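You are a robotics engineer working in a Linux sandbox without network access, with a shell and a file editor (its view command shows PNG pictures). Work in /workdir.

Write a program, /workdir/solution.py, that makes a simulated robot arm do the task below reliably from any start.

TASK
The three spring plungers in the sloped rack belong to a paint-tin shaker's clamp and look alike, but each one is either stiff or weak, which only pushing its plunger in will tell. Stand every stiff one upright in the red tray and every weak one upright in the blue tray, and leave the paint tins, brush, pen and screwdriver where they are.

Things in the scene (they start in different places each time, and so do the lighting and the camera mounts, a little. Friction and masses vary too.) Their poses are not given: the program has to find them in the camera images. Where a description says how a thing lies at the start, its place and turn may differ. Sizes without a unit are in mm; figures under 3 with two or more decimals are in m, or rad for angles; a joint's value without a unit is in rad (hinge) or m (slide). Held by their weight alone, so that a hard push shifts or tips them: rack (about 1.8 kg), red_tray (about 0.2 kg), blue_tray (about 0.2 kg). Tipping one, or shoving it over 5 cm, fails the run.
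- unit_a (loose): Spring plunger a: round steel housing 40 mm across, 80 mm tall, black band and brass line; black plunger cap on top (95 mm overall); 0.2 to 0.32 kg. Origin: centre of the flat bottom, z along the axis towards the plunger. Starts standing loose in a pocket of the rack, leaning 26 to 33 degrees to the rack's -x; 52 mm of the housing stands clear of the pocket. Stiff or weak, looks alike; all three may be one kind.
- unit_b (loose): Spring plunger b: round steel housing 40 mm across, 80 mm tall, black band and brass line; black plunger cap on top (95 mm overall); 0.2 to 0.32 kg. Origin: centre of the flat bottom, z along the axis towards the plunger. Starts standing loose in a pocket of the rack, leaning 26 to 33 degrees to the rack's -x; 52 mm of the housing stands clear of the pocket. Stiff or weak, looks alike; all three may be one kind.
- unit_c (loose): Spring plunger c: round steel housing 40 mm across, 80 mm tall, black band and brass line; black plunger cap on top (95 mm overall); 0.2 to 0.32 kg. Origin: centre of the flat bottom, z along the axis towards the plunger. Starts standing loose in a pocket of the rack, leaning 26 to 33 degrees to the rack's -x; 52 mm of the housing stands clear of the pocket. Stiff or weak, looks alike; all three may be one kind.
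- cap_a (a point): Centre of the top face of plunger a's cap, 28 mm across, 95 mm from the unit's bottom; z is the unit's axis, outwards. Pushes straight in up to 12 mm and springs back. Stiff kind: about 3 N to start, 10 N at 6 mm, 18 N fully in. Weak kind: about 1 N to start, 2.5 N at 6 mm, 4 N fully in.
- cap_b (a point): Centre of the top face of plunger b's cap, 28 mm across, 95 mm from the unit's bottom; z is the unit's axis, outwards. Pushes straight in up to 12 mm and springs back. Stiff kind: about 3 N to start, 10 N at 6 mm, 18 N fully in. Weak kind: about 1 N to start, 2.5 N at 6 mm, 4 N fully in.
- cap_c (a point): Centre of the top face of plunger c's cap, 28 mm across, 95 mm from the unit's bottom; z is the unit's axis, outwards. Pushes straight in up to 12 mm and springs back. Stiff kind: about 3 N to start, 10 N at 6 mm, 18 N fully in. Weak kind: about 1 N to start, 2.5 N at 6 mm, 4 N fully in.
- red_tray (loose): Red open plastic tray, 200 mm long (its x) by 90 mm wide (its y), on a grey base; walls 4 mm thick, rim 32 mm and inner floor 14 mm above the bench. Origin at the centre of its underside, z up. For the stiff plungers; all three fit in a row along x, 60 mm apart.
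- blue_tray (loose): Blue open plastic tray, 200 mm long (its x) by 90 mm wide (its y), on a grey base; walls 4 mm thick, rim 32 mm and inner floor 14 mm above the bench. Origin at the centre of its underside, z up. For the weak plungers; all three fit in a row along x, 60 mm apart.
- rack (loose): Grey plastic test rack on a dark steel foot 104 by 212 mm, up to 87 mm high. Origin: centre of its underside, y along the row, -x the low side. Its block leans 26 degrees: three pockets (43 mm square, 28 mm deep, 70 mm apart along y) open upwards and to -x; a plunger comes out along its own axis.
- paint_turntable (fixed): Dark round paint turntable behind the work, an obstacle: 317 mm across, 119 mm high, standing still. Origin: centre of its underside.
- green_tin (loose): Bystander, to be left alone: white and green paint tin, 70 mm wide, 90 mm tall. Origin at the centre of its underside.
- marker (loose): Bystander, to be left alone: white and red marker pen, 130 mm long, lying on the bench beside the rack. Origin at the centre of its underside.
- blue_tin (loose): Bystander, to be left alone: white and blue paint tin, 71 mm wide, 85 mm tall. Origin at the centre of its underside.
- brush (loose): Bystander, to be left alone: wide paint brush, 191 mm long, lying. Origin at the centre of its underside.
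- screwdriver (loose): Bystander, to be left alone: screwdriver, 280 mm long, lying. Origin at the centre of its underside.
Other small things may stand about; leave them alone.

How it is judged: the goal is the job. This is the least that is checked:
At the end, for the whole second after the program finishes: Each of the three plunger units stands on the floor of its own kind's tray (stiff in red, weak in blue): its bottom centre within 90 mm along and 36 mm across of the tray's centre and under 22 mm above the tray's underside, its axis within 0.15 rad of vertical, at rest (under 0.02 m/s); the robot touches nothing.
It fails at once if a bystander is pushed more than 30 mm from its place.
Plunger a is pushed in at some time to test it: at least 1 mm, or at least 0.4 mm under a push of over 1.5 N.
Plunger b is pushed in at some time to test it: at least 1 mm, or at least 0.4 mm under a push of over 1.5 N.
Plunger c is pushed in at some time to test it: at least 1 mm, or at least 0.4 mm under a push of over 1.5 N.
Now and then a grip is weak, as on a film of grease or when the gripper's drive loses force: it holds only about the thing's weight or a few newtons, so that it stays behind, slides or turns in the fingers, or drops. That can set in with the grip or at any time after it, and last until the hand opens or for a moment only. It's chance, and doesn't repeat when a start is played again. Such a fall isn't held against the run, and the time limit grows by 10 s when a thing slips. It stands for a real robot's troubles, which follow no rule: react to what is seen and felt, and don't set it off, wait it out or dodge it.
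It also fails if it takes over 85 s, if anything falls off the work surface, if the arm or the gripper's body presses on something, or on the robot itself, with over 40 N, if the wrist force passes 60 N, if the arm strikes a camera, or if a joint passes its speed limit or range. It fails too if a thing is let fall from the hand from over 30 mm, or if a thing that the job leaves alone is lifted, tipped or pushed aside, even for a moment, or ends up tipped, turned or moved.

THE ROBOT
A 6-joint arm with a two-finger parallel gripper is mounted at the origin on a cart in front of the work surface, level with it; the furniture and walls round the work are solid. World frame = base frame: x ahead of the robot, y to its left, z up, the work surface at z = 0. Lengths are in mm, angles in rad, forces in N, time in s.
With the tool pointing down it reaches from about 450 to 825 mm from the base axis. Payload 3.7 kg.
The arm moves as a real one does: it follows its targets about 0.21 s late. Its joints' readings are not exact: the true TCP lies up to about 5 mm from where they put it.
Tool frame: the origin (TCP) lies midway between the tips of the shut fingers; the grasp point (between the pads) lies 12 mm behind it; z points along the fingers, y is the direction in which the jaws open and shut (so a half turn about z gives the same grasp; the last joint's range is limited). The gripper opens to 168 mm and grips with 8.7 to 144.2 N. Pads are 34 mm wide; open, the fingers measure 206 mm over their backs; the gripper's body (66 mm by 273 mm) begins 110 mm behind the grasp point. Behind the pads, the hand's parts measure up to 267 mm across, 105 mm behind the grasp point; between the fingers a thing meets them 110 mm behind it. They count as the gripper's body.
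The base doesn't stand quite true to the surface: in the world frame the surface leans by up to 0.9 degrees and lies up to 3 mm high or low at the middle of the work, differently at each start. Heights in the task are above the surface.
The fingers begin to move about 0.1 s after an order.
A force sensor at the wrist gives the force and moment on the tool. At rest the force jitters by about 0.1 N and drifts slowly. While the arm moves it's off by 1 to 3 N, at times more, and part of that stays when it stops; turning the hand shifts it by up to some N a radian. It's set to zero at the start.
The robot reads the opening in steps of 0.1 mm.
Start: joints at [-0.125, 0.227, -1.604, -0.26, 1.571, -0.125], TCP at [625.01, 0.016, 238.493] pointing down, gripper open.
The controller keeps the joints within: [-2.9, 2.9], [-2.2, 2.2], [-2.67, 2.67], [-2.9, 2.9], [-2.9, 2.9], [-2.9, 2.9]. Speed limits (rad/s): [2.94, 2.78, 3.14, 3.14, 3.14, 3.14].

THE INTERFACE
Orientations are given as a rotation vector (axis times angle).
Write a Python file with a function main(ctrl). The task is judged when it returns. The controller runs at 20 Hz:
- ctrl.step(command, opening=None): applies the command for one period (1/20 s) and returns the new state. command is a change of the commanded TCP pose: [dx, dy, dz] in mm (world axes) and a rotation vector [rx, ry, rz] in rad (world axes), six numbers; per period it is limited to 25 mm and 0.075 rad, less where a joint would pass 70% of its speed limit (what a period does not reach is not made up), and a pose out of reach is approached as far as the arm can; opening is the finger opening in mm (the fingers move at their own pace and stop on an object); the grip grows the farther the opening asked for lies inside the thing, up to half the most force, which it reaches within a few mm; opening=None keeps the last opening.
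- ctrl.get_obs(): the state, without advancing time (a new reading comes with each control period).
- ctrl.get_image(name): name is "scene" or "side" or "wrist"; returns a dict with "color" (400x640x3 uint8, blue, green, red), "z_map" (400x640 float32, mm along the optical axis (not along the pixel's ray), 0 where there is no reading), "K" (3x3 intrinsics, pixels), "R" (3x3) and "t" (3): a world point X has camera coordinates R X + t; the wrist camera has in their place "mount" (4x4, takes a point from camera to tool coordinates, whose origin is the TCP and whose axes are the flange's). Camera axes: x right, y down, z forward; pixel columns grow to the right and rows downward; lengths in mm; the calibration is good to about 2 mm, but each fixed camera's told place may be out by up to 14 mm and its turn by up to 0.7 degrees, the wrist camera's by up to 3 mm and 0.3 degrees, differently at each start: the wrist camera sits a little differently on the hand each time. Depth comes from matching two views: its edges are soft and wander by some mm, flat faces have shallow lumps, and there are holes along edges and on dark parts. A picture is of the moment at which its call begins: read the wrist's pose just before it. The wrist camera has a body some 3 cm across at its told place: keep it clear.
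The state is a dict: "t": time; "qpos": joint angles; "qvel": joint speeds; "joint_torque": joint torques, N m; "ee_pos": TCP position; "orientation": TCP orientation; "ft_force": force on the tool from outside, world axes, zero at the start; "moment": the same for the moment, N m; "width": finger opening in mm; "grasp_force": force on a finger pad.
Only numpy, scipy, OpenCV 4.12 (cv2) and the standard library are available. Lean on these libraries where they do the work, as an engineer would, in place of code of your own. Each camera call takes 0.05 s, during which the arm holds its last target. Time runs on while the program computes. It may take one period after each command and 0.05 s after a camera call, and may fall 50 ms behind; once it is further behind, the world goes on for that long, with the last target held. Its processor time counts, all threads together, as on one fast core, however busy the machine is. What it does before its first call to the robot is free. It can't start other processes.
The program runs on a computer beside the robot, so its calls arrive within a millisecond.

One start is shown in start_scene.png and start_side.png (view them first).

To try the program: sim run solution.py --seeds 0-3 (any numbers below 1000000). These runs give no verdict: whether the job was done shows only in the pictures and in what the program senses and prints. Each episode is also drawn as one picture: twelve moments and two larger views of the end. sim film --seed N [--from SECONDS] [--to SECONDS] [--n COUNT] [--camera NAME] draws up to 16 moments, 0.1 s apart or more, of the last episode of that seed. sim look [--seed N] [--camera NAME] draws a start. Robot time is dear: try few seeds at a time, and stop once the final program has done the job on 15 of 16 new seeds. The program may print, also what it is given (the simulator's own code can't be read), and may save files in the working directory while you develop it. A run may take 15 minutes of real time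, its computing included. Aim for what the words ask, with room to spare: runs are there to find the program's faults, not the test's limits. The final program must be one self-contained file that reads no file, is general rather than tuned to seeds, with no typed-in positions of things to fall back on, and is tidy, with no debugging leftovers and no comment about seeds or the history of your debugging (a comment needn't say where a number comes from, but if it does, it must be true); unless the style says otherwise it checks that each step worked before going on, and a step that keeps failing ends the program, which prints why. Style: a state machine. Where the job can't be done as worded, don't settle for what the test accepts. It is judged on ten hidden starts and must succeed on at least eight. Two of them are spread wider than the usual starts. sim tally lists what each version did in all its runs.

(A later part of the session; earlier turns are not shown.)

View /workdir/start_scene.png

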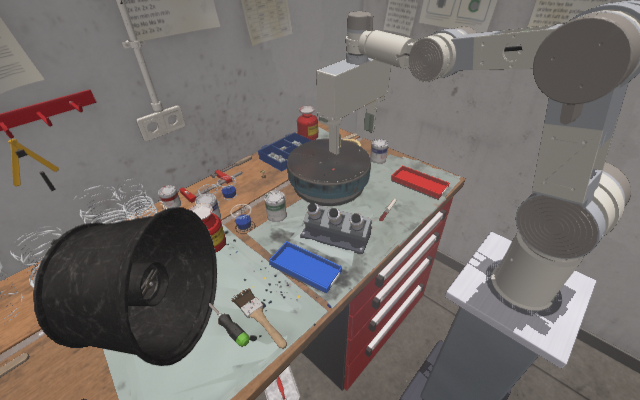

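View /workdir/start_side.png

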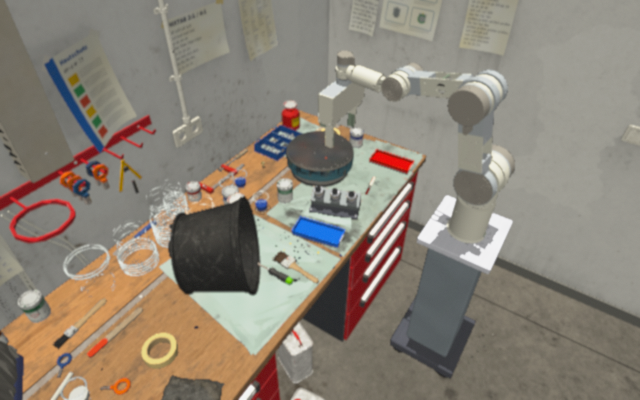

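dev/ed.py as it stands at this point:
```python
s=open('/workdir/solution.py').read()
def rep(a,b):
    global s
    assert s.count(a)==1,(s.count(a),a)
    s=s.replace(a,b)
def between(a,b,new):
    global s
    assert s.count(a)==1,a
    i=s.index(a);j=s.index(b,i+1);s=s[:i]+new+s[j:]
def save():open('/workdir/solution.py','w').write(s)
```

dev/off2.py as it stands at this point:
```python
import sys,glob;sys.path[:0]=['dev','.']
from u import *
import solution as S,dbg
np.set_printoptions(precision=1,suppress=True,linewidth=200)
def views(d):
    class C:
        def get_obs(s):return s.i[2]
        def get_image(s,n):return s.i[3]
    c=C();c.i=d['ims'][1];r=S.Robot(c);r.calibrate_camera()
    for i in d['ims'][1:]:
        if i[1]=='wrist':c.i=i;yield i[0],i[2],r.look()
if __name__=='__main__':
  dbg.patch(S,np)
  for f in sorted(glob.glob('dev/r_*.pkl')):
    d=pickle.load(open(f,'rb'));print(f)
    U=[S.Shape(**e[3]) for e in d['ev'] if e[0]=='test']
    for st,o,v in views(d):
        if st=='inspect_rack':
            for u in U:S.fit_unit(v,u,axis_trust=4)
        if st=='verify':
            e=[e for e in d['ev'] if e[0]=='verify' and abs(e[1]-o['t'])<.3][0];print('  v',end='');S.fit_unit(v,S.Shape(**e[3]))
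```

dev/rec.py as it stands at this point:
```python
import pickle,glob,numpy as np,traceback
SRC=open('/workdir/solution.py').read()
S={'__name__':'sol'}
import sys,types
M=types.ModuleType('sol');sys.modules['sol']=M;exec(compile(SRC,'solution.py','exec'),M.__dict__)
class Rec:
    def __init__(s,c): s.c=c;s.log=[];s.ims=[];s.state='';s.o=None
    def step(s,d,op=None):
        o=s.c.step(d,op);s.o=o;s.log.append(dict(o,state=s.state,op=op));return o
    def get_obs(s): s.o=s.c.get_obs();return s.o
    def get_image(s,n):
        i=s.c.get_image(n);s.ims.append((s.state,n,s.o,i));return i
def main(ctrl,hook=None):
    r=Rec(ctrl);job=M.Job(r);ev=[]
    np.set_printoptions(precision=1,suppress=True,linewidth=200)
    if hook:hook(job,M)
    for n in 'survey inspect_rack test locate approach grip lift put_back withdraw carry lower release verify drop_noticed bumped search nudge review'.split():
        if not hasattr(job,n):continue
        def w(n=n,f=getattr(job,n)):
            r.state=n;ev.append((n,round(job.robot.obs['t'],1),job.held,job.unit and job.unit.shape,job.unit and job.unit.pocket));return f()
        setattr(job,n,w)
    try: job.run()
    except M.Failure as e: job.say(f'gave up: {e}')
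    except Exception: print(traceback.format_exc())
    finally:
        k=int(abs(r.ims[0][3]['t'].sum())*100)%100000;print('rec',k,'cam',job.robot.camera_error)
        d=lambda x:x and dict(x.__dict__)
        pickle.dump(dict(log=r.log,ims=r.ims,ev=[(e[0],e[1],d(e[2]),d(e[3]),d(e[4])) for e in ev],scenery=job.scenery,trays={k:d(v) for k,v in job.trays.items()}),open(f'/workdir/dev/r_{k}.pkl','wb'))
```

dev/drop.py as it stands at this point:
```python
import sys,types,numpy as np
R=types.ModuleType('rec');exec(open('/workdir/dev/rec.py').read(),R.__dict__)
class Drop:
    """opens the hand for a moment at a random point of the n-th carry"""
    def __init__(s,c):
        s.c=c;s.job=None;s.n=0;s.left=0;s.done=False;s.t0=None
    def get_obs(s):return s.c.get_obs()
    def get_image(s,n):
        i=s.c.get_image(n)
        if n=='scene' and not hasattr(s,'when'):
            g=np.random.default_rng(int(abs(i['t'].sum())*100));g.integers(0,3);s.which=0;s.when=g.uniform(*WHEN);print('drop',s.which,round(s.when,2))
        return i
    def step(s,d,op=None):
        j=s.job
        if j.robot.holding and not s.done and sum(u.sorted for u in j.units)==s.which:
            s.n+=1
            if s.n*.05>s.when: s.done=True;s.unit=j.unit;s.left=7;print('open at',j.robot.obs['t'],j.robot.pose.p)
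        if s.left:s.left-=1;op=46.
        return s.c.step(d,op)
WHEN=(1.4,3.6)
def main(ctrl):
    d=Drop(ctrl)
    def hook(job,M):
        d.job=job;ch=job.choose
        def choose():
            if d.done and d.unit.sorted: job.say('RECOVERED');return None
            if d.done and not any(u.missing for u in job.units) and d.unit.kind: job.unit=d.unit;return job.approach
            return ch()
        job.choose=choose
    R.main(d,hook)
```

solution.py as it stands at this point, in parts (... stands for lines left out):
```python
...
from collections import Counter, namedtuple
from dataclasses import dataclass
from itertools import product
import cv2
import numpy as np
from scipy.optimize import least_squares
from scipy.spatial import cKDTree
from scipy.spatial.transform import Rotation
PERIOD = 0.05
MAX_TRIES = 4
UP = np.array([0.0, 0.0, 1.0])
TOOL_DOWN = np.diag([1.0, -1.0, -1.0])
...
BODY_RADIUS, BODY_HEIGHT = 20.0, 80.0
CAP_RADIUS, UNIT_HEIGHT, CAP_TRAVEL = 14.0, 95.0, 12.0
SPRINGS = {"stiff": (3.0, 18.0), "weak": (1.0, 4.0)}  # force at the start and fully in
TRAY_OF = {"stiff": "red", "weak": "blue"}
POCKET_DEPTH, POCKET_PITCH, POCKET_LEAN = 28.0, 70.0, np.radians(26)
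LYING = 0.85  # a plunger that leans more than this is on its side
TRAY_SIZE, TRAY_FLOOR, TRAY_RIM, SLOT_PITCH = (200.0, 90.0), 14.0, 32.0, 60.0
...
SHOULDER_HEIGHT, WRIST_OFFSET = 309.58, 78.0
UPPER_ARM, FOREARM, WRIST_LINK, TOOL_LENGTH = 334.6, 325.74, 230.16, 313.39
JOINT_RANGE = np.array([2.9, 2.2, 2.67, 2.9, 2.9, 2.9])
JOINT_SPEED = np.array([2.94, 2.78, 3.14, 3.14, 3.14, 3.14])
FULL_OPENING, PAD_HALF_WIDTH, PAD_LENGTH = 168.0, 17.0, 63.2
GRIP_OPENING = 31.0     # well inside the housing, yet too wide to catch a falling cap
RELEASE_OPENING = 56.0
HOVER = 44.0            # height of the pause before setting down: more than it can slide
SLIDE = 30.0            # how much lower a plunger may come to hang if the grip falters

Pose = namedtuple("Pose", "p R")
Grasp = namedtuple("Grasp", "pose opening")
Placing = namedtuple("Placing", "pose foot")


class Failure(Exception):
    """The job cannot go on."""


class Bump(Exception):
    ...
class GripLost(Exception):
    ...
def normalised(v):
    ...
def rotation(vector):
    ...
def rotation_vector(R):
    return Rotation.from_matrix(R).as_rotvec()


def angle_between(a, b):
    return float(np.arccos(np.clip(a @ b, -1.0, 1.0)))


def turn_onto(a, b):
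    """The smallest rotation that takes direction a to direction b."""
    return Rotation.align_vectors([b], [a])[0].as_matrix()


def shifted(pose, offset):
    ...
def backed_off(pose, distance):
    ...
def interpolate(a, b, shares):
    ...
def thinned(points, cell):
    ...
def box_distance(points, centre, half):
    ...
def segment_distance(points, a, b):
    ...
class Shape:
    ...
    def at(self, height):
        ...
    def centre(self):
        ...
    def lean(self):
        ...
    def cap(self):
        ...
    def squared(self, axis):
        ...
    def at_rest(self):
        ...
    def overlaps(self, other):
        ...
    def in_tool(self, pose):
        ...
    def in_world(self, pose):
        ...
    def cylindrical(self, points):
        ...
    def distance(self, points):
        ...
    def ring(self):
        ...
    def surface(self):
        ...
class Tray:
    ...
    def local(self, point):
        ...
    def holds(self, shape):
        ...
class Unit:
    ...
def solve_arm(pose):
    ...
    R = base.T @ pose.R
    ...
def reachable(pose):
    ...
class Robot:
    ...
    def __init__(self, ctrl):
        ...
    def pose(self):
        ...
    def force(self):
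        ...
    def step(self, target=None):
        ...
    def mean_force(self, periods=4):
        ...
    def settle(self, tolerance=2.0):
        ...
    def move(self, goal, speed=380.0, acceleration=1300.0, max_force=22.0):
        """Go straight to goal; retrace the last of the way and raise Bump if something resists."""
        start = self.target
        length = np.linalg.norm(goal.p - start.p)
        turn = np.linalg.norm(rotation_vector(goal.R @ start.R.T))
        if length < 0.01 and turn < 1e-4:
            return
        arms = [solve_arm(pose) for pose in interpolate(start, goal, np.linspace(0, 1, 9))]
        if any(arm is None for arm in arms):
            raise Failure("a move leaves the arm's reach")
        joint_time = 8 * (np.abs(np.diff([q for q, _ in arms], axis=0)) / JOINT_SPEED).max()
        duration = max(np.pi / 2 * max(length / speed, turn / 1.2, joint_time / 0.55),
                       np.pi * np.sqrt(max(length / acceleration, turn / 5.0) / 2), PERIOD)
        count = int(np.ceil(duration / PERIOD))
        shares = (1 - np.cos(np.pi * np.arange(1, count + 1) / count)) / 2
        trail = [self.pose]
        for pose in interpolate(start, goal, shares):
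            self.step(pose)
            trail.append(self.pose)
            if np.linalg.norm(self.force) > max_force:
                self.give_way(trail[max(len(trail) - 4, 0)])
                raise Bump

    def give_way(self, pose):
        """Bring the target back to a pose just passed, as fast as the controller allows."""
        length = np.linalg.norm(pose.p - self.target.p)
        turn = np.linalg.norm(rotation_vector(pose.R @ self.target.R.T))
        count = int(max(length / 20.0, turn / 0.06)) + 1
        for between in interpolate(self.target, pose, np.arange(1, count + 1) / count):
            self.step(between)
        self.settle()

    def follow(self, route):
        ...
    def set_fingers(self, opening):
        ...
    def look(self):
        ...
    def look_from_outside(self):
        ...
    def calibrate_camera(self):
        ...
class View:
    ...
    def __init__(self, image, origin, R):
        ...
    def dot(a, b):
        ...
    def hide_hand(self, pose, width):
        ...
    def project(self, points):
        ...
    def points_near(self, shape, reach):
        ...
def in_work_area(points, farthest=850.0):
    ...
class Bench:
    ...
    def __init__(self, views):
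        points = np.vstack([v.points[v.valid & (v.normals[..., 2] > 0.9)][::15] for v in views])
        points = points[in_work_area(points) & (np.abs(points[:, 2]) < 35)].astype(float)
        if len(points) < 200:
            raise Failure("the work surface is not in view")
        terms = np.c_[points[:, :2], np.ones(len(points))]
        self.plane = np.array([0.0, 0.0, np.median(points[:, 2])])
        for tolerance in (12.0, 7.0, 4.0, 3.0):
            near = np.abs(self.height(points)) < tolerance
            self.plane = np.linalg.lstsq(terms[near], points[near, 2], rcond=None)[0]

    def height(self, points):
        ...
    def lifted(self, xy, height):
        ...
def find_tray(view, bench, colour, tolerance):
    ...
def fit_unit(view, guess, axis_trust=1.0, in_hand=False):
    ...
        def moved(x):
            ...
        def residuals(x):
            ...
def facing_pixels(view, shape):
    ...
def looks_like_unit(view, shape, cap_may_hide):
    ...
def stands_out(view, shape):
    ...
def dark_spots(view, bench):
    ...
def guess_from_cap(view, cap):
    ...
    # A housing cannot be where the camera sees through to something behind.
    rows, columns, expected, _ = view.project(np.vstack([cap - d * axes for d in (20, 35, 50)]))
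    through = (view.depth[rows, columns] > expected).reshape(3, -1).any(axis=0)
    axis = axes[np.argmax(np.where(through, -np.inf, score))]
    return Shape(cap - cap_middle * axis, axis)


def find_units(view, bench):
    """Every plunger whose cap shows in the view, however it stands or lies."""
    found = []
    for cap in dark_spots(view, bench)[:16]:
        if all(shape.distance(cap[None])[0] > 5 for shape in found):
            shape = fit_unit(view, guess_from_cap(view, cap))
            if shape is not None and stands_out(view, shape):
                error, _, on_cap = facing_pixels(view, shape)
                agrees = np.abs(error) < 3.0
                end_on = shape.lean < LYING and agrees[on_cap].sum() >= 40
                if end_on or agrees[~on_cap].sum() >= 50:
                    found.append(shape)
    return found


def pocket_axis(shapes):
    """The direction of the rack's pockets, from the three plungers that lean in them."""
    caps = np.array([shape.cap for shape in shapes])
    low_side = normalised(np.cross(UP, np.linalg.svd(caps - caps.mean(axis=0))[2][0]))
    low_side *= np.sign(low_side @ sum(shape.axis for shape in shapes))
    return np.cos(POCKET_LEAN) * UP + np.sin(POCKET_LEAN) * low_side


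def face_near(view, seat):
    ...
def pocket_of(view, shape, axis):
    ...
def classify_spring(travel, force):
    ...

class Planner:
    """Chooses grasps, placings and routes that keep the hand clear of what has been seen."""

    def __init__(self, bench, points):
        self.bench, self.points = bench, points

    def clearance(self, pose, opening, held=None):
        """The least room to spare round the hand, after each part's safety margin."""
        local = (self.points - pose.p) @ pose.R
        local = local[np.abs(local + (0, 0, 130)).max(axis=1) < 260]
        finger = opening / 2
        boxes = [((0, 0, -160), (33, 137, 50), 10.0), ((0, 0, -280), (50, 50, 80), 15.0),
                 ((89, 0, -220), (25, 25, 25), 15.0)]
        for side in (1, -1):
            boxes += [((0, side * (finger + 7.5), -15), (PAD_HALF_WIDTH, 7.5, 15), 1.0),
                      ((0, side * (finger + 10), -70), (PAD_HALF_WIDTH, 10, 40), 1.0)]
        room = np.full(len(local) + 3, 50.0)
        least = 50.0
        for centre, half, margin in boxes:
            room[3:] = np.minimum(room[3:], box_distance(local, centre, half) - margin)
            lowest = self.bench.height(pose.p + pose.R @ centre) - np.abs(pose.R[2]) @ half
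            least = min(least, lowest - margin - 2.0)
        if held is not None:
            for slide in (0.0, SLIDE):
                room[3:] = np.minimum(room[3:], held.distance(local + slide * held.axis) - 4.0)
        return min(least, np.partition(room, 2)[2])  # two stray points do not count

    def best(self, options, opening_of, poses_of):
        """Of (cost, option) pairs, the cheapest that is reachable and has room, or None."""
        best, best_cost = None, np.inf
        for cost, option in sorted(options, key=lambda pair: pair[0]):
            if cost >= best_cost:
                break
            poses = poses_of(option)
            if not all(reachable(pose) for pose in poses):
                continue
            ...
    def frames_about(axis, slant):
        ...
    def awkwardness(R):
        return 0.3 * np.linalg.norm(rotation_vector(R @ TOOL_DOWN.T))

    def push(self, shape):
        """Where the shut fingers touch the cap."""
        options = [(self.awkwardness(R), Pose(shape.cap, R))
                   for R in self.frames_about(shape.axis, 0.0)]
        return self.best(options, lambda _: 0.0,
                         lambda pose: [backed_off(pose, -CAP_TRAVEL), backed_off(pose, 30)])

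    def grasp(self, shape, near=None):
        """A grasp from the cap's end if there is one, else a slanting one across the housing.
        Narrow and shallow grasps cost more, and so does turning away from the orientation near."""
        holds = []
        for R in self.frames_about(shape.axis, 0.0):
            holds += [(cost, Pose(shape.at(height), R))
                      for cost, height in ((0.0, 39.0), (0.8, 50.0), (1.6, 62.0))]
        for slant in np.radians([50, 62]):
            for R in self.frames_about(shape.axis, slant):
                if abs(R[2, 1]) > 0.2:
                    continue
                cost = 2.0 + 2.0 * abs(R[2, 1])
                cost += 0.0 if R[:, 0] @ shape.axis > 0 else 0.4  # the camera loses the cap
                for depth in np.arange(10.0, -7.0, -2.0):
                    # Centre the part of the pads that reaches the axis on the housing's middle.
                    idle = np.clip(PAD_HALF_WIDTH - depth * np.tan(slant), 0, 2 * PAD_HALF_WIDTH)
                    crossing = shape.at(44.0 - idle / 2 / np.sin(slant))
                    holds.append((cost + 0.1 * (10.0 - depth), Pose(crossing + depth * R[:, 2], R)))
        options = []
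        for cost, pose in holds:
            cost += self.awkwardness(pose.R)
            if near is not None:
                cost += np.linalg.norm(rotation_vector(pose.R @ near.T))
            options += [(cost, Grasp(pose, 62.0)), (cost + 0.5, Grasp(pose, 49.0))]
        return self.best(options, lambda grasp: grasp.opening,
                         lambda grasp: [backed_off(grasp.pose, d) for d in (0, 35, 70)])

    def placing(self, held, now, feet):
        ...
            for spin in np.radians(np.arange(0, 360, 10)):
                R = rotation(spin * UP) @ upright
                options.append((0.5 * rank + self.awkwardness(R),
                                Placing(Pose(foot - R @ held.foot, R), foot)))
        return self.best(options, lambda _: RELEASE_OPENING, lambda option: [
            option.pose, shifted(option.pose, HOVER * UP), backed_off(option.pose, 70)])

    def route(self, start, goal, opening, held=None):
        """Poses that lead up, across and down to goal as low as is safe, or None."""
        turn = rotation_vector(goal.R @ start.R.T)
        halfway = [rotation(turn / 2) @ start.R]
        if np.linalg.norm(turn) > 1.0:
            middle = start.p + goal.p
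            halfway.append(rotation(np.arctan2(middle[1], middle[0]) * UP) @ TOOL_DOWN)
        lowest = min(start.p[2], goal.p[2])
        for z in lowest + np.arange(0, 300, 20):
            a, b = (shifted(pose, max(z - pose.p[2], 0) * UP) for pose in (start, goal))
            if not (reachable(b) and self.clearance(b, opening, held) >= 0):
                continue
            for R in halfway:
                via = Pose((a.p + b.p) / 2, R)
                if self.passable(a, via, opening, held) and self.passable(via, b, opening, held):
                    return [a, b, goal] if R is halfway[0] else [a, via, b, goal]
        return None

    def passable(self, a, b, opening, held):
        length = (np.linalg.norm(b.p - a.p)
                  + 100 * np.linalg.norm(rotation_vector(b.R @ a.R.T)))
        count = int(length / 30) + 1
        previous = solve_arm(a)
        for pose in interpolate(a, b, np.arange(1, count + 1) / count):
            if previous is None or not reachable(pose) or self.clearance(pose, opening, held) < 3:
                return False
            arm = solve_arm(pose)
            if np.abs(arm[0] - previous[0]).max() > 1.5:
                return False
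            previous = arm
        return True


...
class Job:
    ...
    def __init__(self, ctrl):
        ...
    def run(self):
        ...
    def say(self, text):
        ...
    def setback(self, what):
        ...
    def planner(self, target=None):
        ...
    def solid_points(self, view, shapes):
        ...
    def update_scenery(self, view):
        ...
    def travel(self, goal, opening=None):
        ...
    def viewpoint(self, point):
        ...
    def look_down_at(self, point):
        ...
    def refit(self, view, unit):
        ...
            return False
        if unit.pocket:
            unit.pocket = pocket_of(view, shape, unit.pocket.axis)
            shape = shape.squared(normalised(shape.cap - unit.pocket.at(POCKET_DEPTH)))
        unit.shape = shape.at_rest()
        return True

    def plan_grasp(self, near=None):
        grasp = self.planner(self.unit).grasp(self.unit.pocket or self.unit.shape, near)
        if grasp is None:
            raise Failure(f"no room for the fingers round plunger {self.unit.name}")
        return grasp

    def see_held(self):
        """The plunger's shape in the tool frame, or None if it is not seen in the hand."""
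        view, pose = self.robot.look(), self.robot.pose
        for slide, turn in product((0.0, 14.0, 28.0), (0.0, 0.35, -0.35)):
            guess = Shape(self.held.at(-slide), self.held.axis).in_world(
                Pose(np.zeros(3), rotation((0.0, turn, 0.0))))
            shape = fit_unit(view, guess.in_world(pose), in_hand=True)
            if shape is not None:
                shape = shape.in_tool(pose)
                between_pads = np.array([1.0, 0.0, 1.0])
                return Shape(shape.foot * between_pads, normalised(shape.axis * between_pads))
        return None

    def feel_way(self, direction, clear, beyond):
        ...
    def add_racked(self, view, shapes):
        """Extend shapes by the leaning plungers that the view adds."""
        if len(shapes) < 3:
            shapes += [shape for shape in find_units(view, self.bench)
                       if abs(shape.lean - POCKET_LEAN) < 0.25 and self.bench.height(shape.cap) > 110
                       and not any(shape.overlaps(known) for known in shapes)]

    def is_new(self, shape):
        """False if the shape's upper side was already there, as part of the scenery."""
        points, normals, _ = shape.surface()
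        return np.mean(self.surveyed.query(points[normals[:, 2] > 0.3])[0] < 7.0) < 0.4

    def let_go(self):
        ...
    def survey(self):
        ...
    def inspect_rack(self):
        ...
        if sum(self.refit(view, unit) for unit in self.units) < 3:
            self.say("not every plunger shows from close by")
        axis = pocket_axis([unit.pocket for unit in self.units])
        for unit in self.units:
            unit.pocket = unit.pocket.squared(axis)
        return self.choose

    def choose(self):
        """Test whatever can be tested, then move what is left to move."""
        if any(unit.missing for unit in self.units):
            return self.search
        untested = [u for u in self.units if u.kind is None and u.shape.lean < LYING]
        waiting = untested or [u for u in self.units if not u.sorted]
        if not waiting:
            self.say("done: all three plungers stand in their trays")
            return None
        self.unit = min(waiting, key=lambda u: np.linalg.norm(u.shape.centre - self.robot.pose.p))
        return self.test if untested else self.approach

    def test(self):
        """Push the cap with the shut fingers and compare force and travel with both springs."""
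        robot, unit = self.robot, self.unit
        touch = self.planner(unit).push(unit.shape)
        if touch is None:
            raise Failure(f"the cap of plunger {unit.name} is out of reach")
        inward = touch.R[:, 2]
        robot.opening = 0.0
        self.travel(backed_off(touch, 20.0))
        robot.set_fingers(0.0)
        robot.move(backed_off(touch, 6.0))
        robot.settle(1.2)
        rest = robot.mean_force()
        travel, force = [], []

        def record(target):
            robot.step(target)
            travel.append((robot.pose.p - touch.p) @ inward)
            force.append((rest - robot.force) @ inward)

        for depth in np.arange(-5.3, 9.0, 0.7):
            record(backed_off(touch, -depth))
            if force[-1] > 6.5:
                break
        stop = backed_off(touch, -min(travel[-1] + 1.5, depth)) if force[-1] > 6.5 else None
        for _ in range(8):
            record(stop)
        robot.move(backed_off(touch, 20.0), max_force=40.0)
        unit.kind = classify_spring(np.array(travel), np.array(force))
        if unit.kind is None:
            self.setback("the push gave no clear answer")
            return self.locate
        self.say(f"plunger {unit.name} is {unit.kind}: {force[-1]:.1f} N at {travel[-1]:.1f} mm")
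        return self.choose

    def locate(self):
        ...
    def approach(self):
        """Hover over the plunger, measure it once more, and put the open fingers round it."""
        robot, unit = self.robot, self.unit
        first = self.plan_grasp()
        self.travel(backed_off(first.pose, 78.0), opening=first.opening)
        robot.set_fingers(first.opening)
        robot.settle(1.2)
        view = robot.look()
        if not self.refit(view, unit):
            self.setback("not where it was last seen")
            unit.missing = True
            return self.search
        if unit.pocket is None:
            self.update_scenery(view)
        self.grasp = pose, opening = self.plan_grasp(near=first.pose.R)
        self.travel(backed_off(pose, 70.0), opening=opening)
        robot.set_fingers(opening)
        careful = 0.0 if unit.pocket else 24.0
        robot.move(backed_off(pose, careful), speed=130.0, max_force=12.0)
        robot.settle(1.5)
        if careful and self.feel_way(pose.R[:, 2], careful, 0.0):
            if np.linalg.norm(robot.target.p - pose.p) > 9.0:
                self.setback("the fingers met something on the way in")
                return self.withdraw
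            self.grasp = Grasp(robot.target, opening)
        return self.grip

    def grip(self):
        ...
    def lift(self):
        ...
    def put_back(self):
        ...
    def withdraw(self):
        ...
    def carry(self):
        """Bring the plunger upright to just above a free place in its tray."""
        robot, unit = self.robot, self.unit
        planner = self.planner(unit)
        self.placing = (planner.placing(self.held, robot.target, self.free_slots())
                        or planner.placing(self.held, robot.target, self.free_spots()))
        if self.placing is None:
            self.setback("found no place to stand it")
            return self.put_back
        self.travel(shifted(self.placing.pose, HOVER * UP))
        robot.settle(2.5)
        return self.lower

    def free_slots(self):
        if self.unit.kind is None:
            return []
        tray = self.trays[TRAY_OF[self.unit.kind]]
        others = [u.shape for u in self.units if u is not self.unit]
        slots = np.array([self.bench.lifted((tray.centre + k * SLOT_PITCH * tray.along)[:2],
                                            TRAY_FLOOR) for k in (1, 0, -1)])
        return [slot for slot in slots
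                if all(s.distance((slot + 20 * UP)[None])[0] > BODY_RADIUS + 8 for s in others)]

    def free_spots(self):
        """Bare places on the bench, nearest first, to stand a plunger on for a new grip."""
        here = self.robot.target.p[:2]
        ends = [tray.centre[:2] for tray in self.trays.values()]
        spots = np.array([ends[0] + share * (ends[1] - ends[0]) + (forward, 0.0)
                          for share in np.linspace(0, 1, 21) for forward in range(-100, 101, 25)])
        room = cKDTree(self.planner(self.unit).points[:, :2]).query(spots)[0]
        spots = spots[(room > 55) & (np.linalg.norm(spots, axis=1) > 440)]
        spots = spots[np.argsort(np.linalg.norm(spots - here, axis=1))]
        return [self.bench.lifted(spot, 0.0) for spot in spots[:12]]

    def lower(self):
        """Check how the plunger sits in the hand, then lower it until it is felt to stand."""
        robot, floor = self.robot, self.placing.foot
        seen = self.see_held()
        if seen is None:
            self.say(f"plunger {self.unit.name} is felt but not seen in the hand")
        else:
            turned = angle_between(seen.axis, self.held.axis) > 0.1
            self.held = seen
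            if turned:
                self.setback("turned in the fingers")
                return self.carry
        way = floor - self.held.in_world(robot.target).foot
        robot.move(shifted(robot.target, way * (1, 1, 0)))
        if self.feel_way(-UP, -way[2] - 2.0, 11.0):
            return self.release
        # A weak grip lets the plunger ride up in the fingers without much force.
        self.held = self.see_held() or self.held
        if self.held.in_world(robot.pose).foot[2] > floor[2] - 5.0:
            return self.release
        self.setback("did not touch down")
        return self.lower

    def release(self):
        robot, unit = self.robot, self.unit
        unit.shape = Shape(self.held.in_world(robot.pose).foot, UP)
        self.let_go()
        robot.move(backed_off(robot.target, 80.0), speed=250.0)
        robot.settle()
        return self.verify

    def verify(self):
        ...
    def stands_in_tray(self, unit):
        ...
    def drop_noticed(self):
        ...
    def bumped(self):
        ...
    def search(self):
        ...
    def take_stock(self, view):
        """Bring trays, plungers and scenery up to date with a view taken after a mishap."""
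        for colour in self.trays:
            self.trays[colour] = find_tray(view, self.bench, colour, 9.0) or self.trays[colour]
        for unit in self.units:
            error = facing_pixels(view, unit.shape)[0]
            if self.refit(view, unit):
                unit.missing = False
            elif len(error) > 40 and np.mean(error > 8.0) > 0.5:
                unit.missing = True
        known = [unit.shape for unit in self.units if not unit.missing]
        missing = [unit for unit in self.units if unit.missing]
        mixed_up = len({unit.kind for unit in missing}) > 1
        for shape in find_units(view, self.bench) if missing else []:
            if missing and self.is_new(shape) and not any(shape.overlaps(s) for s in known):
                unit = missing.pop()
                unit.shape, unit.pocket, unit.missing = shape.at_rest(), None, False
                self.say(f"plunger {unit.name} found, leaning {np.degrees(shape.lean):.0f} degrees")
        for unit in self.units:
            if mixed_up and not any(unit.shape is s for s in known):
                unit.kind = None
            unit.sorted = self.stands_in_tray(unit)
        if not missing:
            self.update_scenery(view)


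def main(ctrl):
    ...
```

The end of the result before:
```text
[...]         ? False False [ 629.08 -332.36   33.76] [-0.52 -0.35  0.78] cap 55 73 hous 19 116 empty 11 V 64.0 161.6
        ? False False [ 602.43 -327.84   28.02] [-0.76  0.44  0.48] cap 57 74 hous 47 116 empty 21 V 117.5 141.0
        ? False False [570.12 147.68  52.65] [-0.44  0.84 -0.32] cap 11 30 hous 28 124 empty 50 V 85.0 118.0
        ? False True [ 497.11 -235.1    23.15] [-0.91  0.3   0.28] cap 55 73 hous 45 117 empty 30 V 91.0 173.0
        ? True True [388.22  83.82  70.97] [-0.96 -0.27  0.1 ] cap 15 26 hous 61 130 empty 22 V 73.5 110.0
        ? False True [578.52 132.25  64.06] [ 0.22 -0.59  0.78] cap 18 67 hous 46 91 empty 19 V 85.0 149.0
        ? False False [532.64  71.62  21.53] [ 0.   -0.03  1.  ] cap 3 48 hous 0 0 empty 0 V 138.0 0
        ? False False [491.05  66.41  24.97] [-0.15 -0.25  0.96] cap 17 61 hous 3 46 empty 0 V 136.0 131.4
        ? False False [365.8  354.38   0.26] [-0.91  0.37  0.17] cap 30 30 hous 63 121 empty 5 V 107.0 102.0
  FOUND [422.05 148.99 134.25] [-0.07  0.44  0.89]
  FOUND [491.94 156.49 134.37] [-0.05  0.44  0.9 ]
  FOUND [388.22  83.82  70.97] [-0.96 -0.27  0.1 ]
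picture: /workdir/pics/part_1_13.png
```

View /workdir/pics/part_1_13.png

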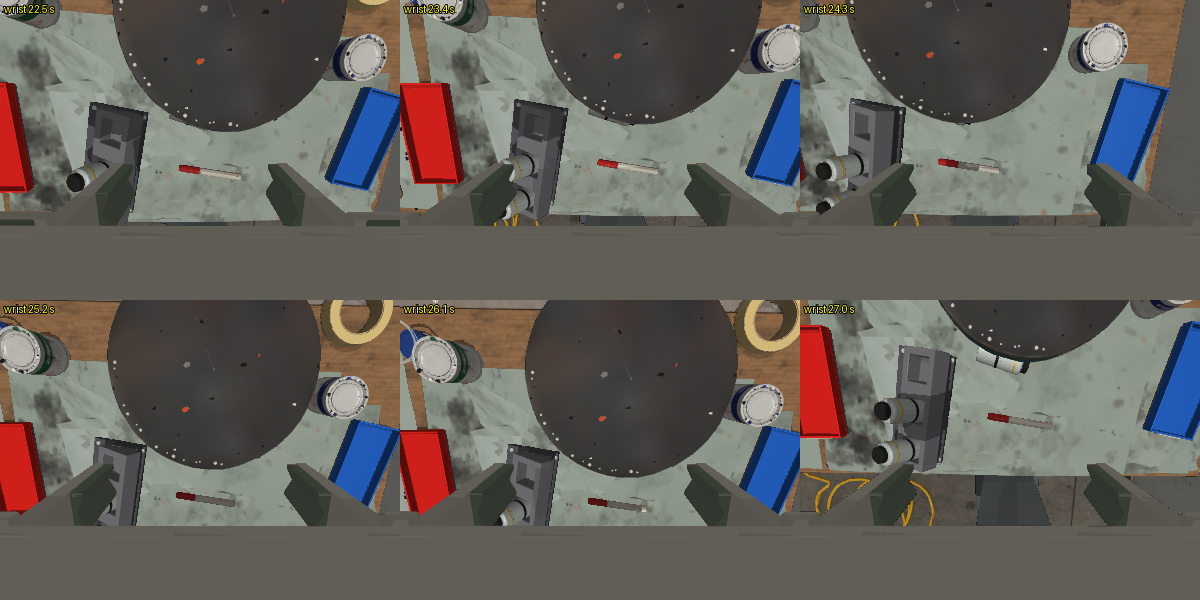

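```bash
cd /workdir; python3 - <<'E'
import sys;sys.path.insert(0,'dev')
from ed import *
rep('Placing = namedtuple("Placing", "pose foot")','Placing = namedtuple("Placing", "pose shape")')
between("def find_units","def pocket_axis",'''def find_units(view, bench):
    """Everything in the view that looks like a plunger, however it stands or lies."""
    found = []
    for cap in dark_spots(view, bench)[:16]:
        if any(shape.distance(cap[None])[0] < 5 for shape in found):
            continue
        shape = fit_unit(view, guess_from_cap(view, cap))
        if shape is None or bench.height(shape.surface()[0]).min() < -6.0:
            continue
        error, _, on_cap = facing_pixels(view, shape)
        agrees = np.abs(error) < 3.0
        if agrees[~on_cap].sum() >= 50 or (shape.lean < LYING and agrees[on_cap].sum() >= 40):
            found.append(shape)
    return found


''')
rep("                       and not any(shape.overlaps(known) for known in shapes)]","                       and stands_out(view, shape)\n                       and not any(shape.overlaps(known) for known in shapes)]")
rep("< 7.0) < 0.4","< 7.0) < 0.3")
between("    def clearance(self","    def best(",'''    def clearance(self, pose, opening, held=None):
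        """The least room to spare round the hand, after each part's safety margin."""
        local = (self.points - pose.p) @ pose.R
        x, y, z = local.T
        local = local[(np.abs(x) < 140) & (np.abs(y) < 160) & (z < (130 if held else 12))]
        finger = opening / 2
        boxes = [((0, 0, -165), (33, 137, 44), 8.0),           # centre, half sizes, margin: body
                 ((0, 0, -117), (28, finger + 50, 6), 6.0),    # finger slides
                 ((0, 0, -280), (50, 50, 80), 15.0),           # wrist
                 ((89, 0, -220), (25, 25, 25), 15.0)]          # camera
        for side in (1, -1):
            boxes += [((0, side * (finger + 7.5), -15), (PAD_HALF_WIDTH, 7.5, 15), 1.0),
                      ((0, side * (finger + 10), -70), (PAD_HALF_WIDTH, 10, 40), 1.0)]
        room = np.full(len(local) + 3, 10.0)
        least = 10.0
        for centre, half, margin in boxes:
            room[3:] = np.minimum(room[3:], box_distance(local, centre, half) - margin)
            lowest = self.bench.height(pose.p + pose.R @ centre) - np.abs(pose.R[2]) @ half
            least = min(least, lowest - margin - 2.0)
        if held is not None:
            for slide in (0.0, SLIDE):
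                room[3:] = np.minimum(room[3:], held.distance(local + slide * held.axis) - 4.0)
        return min(least, np.partition(room, 2)[2])  # two stray points do not count

''')
between("    def grasp(self, shape","    def route(",'''    def grasp(self, shape, near=None, slants=STANDING_SLANTS + LAYING_SLANTS):
        """A grasp from the cap's end if there is one, else a slanting one across the housing.
        Narrow and shallow grasps cost more, and so does turning away from the orientation near."""
        holds = []
        for R in self.frames_about(shape.axis, 0.0):
            holds += [(cost, Pose(shape.at(height), R))
                      for cost, height in ((0.0, 39.0), (0.8, 50.0), (1.6, 62.0))]
        for slant in slants:
            for R in self.frames_about(shape.axis, slant):
                if abs(R[2, 1]) > 0.3:
                    continue
                cost = (2.0 if slant in STANDING_SLANTS else 4.5) + 2.0 * abs(R[2, 1])
                cost += 0.0 if R[:, 0] @ shape.axis > 0 else 0.4  # the camera may lose the cap
                shallowest = -0.7 * PAD_HALF_WIDTH * abs(np.cos(slant)) - 0.5
                for depth in np.arange(10.0, shallowest, -2.5):
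                    # Centre the part of the pads that reaches the axis on the housing's middle.
                    idle = np.clip(PAD_HALF_WIDTH - depth * abs(np.tan(slant)), 0, None)
                    crossing = shape.at(44.0 - np.sign(np.cos(slant)) * idle / 2 / np.sin(slant))
                    holds.append((cost + 0.1 * (10.0 - depth), Pose(crossing + depth * R[:, 2], R)))
        options = []
        for cost, pose in holds:
            cost += self.awkwardness(pose.R)
            if near is not None:
                cost += turn_between(near, pose.R)
            options += [(cost, Grasp(pose, 62.0)), (cost + 0.5, Grasp(pose, 49.0))]
        return self.best(options, lambda grasp: grasp.opening,
                         lambda grasp: [backed_off(grasp.pose, d) for d in (0, 35, 70)])

    def standing(self, held, now, feet):
        """How to stand the held plunger on one of the feet, the earlier ones preferred."""
        upright = turn_onto(now.R @ held.axis, UP) @ now.R
        frames = rotation(np.outer(np.radians(np.arange(0, 360, 10)), UP)) @ upright
        return self.placing([(0.5 * rank + self.awkwardness(R),
                              Placing(Pose(foot - R @ held.foot, R), Shape(foot, UP)))
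                             for rank, foot in enumerate(feet) for R in frames])

    def laying(self, held, now, spots):
        """How to lay the held plunger on one of the spots so that it can then be stood up."""
        axis = now.R @ held.axis
        level = turn_onto(axis, normalised(axis * (1, 1, 0) + 1e-9)) @ now.R
        frames = rotation(np.outer(np.radians(np.arange(0, 360, 30)), UP)) @ level
        for spot, R in product(spots, sorted(frames, key=self.awkwardness)):
            pose = Pose(spot + BODY_RADIUS * UP - R @ held.centre, R)
            placing = self.placing([(0.0, Placing(pose, held.in_world(pose)))])
            if placing and self.grasp(placing.shape, slants=STANDING_SLANTS):
                return placing
        return None

    def placing(self, options):
        return self.best(options, lambda _: RELEASE_OPENING, lambda option: [
            option.pose, shifted(option.pose, HOVER * UP), backed_off(option.pose, 70)])

''')
rep("\nPose = namedtuple","""# Angles between the fingers and a lying plunger's axis. From the first kind of grasp the arm
# can stand it up; from the second it can only lay it down somewhere better.
STANDING_SLANTS = (0.87, 1.08)
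LAYING_SLANTS = (1.33, 1.57, 1.81, 2.06)

Pose = namedtuple""")
rep("def turn_onto(",'''def turn_between(A, B):
    """The angle of the rotation between two orientations."""
    return float(np.arccos(np.clip((np.sum(A * B) - 1) / 2, -1.0, 1.0)))


def turn_onto(''')
s=__import__('ed')
rep("0.3 * np.linalg.norm(rotation_vector(R @ TOOL_DOWN.T))","0.3 * turn_between(TOOL_DOWN, R)")
rep("turn = np.linalg.norm(rotation_vector(goal.R @ start.R.T))","turn = turn_between(start.R, goal.R)")
rep("turn = np.linalg.norm(rotation_vector(pose.R @ self.target.R.T))","turn = turn_between(self.target.R, pose.R)")
rep('''(np.linalg.norm(b.p - a.p)
                  + 100 * np.linalg.norm(rotation_vector(b.R @ a.R.T)))''','''np.linalg.norm(b.p - a.p) + 100 * turn_between(a.R, b.R)''')
between("    def plan_grasp","    def see_held",'''    def plan_grasp(self, unit, near=None):
        return self.planner(unit).grasp(unit.pocket or unit.shape, near)

''')
between("    def choose(self)","    def test(self)",'''    def choose(self):
        """Test whatever can be tested, then move the nearest plunger that can be gripped."""
        if any(unit.missing for unit in self.units):
            return self.search
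        waiting = sorted((unit for unit in self.units if not unit.sorted),
                         key=lambda unit: np.linalg.norm(unit.shape.centre - self.robot.pose.p))
        if not waiting:
            self.say("done: all three plungers stand in their trays")
            return None
        for self.unit in waiting:
            if self.unit.kind is None and self.unit.shape.lean < LYING:
                return self.test
        for self.unit in waiting:
            self.grasp = self.plan_grasp(self.unit)
            if self.grasp is not None:
                return self.approach
        self.setback("no room for the fingers")
        self.unit.missing = True
        return self.search

''')
rep('''        first = self.plan_grasp()
''','''        first = self.grasp
''')
rep('''        self.grasp = pose, opening = self.plan_grasp(near=first.pose.R)
''','''        self.grasp = self.plan_grasp(unit, near=first.pose.R)
        if self.grasp is None:
            self.setback("no room for the fingers")
            return self.choose
        pose, opening = self.grasp
''')
rep('''        """Bring the plunger upright to just above a free place in its tray."""
        robot, unit = self.robot, self.unit
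        planner = self.planner(unit)
        self.placing = (planner.placing(self.held, robot.target, self.free_slots())
                        or planner.placing(self.held, robot.target, self.free_spots()))
''','''        """Bring the plunger upright over a free place in its tray or, if this grasp does not
        allow that, over a bare place on the bench where it can be gripped afresh."""
        robot, held, planner = self.robot, self.held, self.planner(self.unit)
        self.placing = (planner.standing(held, robot.target, self.free_slots())
                        or planner.standing(held, robot.target, self.free_spots(50.0))
                        or planner.laying(held, robot.target, self.free_spots(62.0)))
''')
rep("found no place to stand it","found no place to set it down")
between("    def free_slots","    def lower(",'''    def free_slots(self):
        """Free places in the plunger's tray: the regular three, far end first, then others."""
        if self.unit.kind is None:
            return []
        tray = self.trays[TRAY_OF[self.unit.kind]]
        others = [unit.shape for unit in self.units if unit is not self.unit]
        slots = [self.bench.lifted((tray.centre + k * SLOT_PITCH * tray.along)[:2], TRAY_FLOOR)
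                 for k in (1, 0, -1, 1.15, -1.15, 0.7, -0.7, 0.35, -0.35)]
        return [slot for slot in slots
                if all(s.distance((slot + 20 * UP)[None])[0] > BODY_RADIUS + 8 for s in others)]

    def free_spots(self, radius):
        """Bare places of that radius on the bench between the trays, the nearest first."""
        ends = [tray.centre[:2] for tray in self.trays.values()]
        spots = np.array([ends[0] + share * (ends[1] - ends[0]) + (forward, 0.0)
                          for share in np.linspace(0, 1, 31) for forward in range(-120, 161, 20)])
        room = cKDTree(self.planner(self.unit).points[:, :2]).query(spots)[0]
        spots = spots[(room > radius) & (spots[:, 0] > self.bench.front + radius + 20.0)]
        spots = thinned(np.array([self.bench.lifted(xy, 0.0) for xy in spots]).reshape(-1, 3), 40.0)
        return spots[np.argsort(np.linalg.norm(spots - self.robot.target.p, axis=1))][:10]

''')
rep('''            self.plane = np.linalg.lstsq(terms[near], points[near, 2], rcond=None)[0]
''','''            self.plane = np.linalg.lstsq(terms[near], points[near, 2], rcond=None)[0]
        self.front = np.percentile(points[near, 0], 0.5)  # the edge on the robot's side
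''')
rep("robot, floor = self.robot, self.placing.foot","robot, goal = self.robot, self.placing.shape.centre")
rep("way = floor - self.held.in_world(robot.target).foot","way = goal - self.held.in_world(robot.target).centre")
rep("in_world(robot.pose).foot[2] > floor[2] - 5.0","in_world(robot.pose).centre[2] > goal[2] - 5.0")
rep("felt to stand","felt to rest")
rep("unit.shape = Shape(self.held.in_world(robot.pose).foot, UP)","unit.shape = self.held.in_world(robot.pose).at_rest()")
rep('''            if self.refit(view, unit):
                unit.missing = False''','''            if self.refit(view, unit):
                unit.missing = False''')
save()
E
sed -i 's/job.unit=d.unit;return job.approach/\n                job.unit=d.unit;job.grasp=job.plan_grasp(d.unit)\n                if job.grasp: return job.approach/' dev/drop.py
sed -i 's/ims=r.ims,/ims=r.ims[:28],/' dev/rec.py
cat > dev/off5.py <<'E'
import sys,time;sys.path[:0]=['dev','.']
from off2 import *
for k in sys.argv[1:]:
    d=pickle.load(open(f'dev/r_{k}.pkl','rb'));V=list(views(d));b=S.Bench([v[2] for v in V[2:5]])
    class C: get_obs=lambda s:V[0][1]
    j=S.Job(C());j.bench=b;sh=[];j.trays={k:S.Tray(**v) for k,v in d['trays'].items()}
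    for v in V[4:1:-1]:j.add_racked(v[2],sh)
    j.scenery=S.thinned(np.vstack([j.solid_points(v[2],sh) for v in V[1:5]]),5.);j.surveyed=S.cKDTree(j.scenery)
    sh.sort(key=lambda s:s.foot[0]);j.units=[S.Unit(str(i),s,s,'weak') for i,s in enumerate(sh)];j.unit=j.units[2];j.unit.missing=True;j.unit.pocket=None;j.unit.shape=S.Shape(np.array([0,0,900.]),S.UP)
    print(k,b.front)
    for st,o,v in V:
        if st=='search' and j.unit.missing:
            t=time.process_time();j.take_stock(v);print(' view',o['t'],time.process_time()-t)
    for rnd in range(2):
        t=time.process_time();g=j.plan_grasp(j.unit);print(' grasp',j.unit.shape,g and (g.opening,g.pose.p,np.degrees(S.angle_between(-g.pose.R[:,2],j.unit.shape.axis))),time.process_time()-t)
        if g:
            h=j.unit.shape.in_tool(g.pose);P=j.planner(j.unit);j.robot.target=g.pose
            for n,f in(('slot',lambda:P.standing(h,g.pose,j.free_slots())),('spot',lambda:P.standing(h,g.pose,j.free_spots(50.))),('lay',lambda:P.laying(h,g.pose,j.free_spots(62.)))):
                t=time.process_time();p=f();print('   ',n,p and p.shape,round(time.process_time()-t,2), p and P.route(S.shifted(g.pose,72*S.UP),S.shifted(p.pose,44*S.UP),40,h) is not None)
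            break
        j.units=j.units[2:]
E
OMP_NUM_THREADS=1 python3 dev/off5.py 75018 77389 77263 75979 78322
```

```text
75018 352.17278656005857
  0.1 s  plunger 2 found, leaning 91 degrees
 view 24.2917 0.24859756
 grasp Shape(foot=array([559.6, 457.8,  40.8]), axis=array([-1. , -0.3, -0. ])) (62.0, array([517.3, 446.7,  30. ]), np.float64(89.95437383553924)) 0.03057537900000007
    slot None 0.01 None
    spot None 0.02 None
    lay Shape(foot=array([611.5, 417.1,  28.4]), axis=array([-0.3, -1. ,  0. ])) 0.24 True
77389 354.6120137023926
 view 22.3083 0.2776316129999996
  0.1 s  plunger 2 found, leaning 91 degrees
 view 23.625 0.16922257500000004
 grasp Shape(foot=array([ 568.9, -110.8,   23.3]), axis=array([-0.1,  1. , -0. ])) (49.0, array([559.8, -54.1,  24.7]), np.float64(103.70536091867899)) 0.924691755
    slot None 0.01 None
    spot None 0.02 None
    lay Shape(foot=array([553.9, -45.7,  26.1]), axis=array([-0.8, -0.6,  0. ])) 0.42 True
77263 353.7048538208008
  0.1 s  plunger 2 found, leaning 90 degrees
 view 23.45 0.18039199100000047
 grasp Shape(foot=array([455.9, -23.7,  21.2]), axis=array([ 0.8, -0.6,  0. ])) (49.0, array([479.1, -44.9,  25.7]), np.float64(61.879441874128915)) 0.3533189720000003
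    slot Shape(foot=array([ 608.1, -200.5,   20. ]), axis=array([0., 0., 1.])) 0.01 True
    spot Shape(foot=array([514.8, -66.8,   4.7]), axis=array([0., 0., 1.])) 0.01 True
    lay None 0.01 None
75979 356.1460467529297
  0.1 s  plunger 2 found, leaning 106 degrees
 view 23.8667 0.1887654940000001
 grasp Shape(foot=array([ 554.4, -212.6,   62.1]), axis=array([-0.2, -0.9, -0.3])) (62.0, array([ 546.2, -246.9,   42.6]), np.float64(61.879441874128936)) 0.010493360000000784
    slot Shape(foot=array([653.8, 357. ,  22.2]), axis=array([0., 0., 1.])) 0.01 True
    spot Shape(foot=array([ 527. , -130.8,    9.1]), axis=array([0., 0., 1.])) 0.01 True
    lay None 0.08 None
78322 353.25914489746094
  0.1 s  plunger 2 found, leaning 6 degrees
 view 22.525 0.15639260999999927
 grasp Shape(foot=array([550.8,  86.1,  -1.5]), axis=array([0., 0., 1.])) (62.0, array([550.8,  86.1,  37.5]), np.float64(0.0)) 0.013706589999999963
    slot Shape(foot=array([ 522. , -173.7,   17.1]), axis=array([0., 0., 1.])) 0.01 True
    spot Shape(foot=array([520.1,  97.2,   1.3]), axis=array([0., 0., 1.])) 0.02 True
    lay None 0.08 None
```

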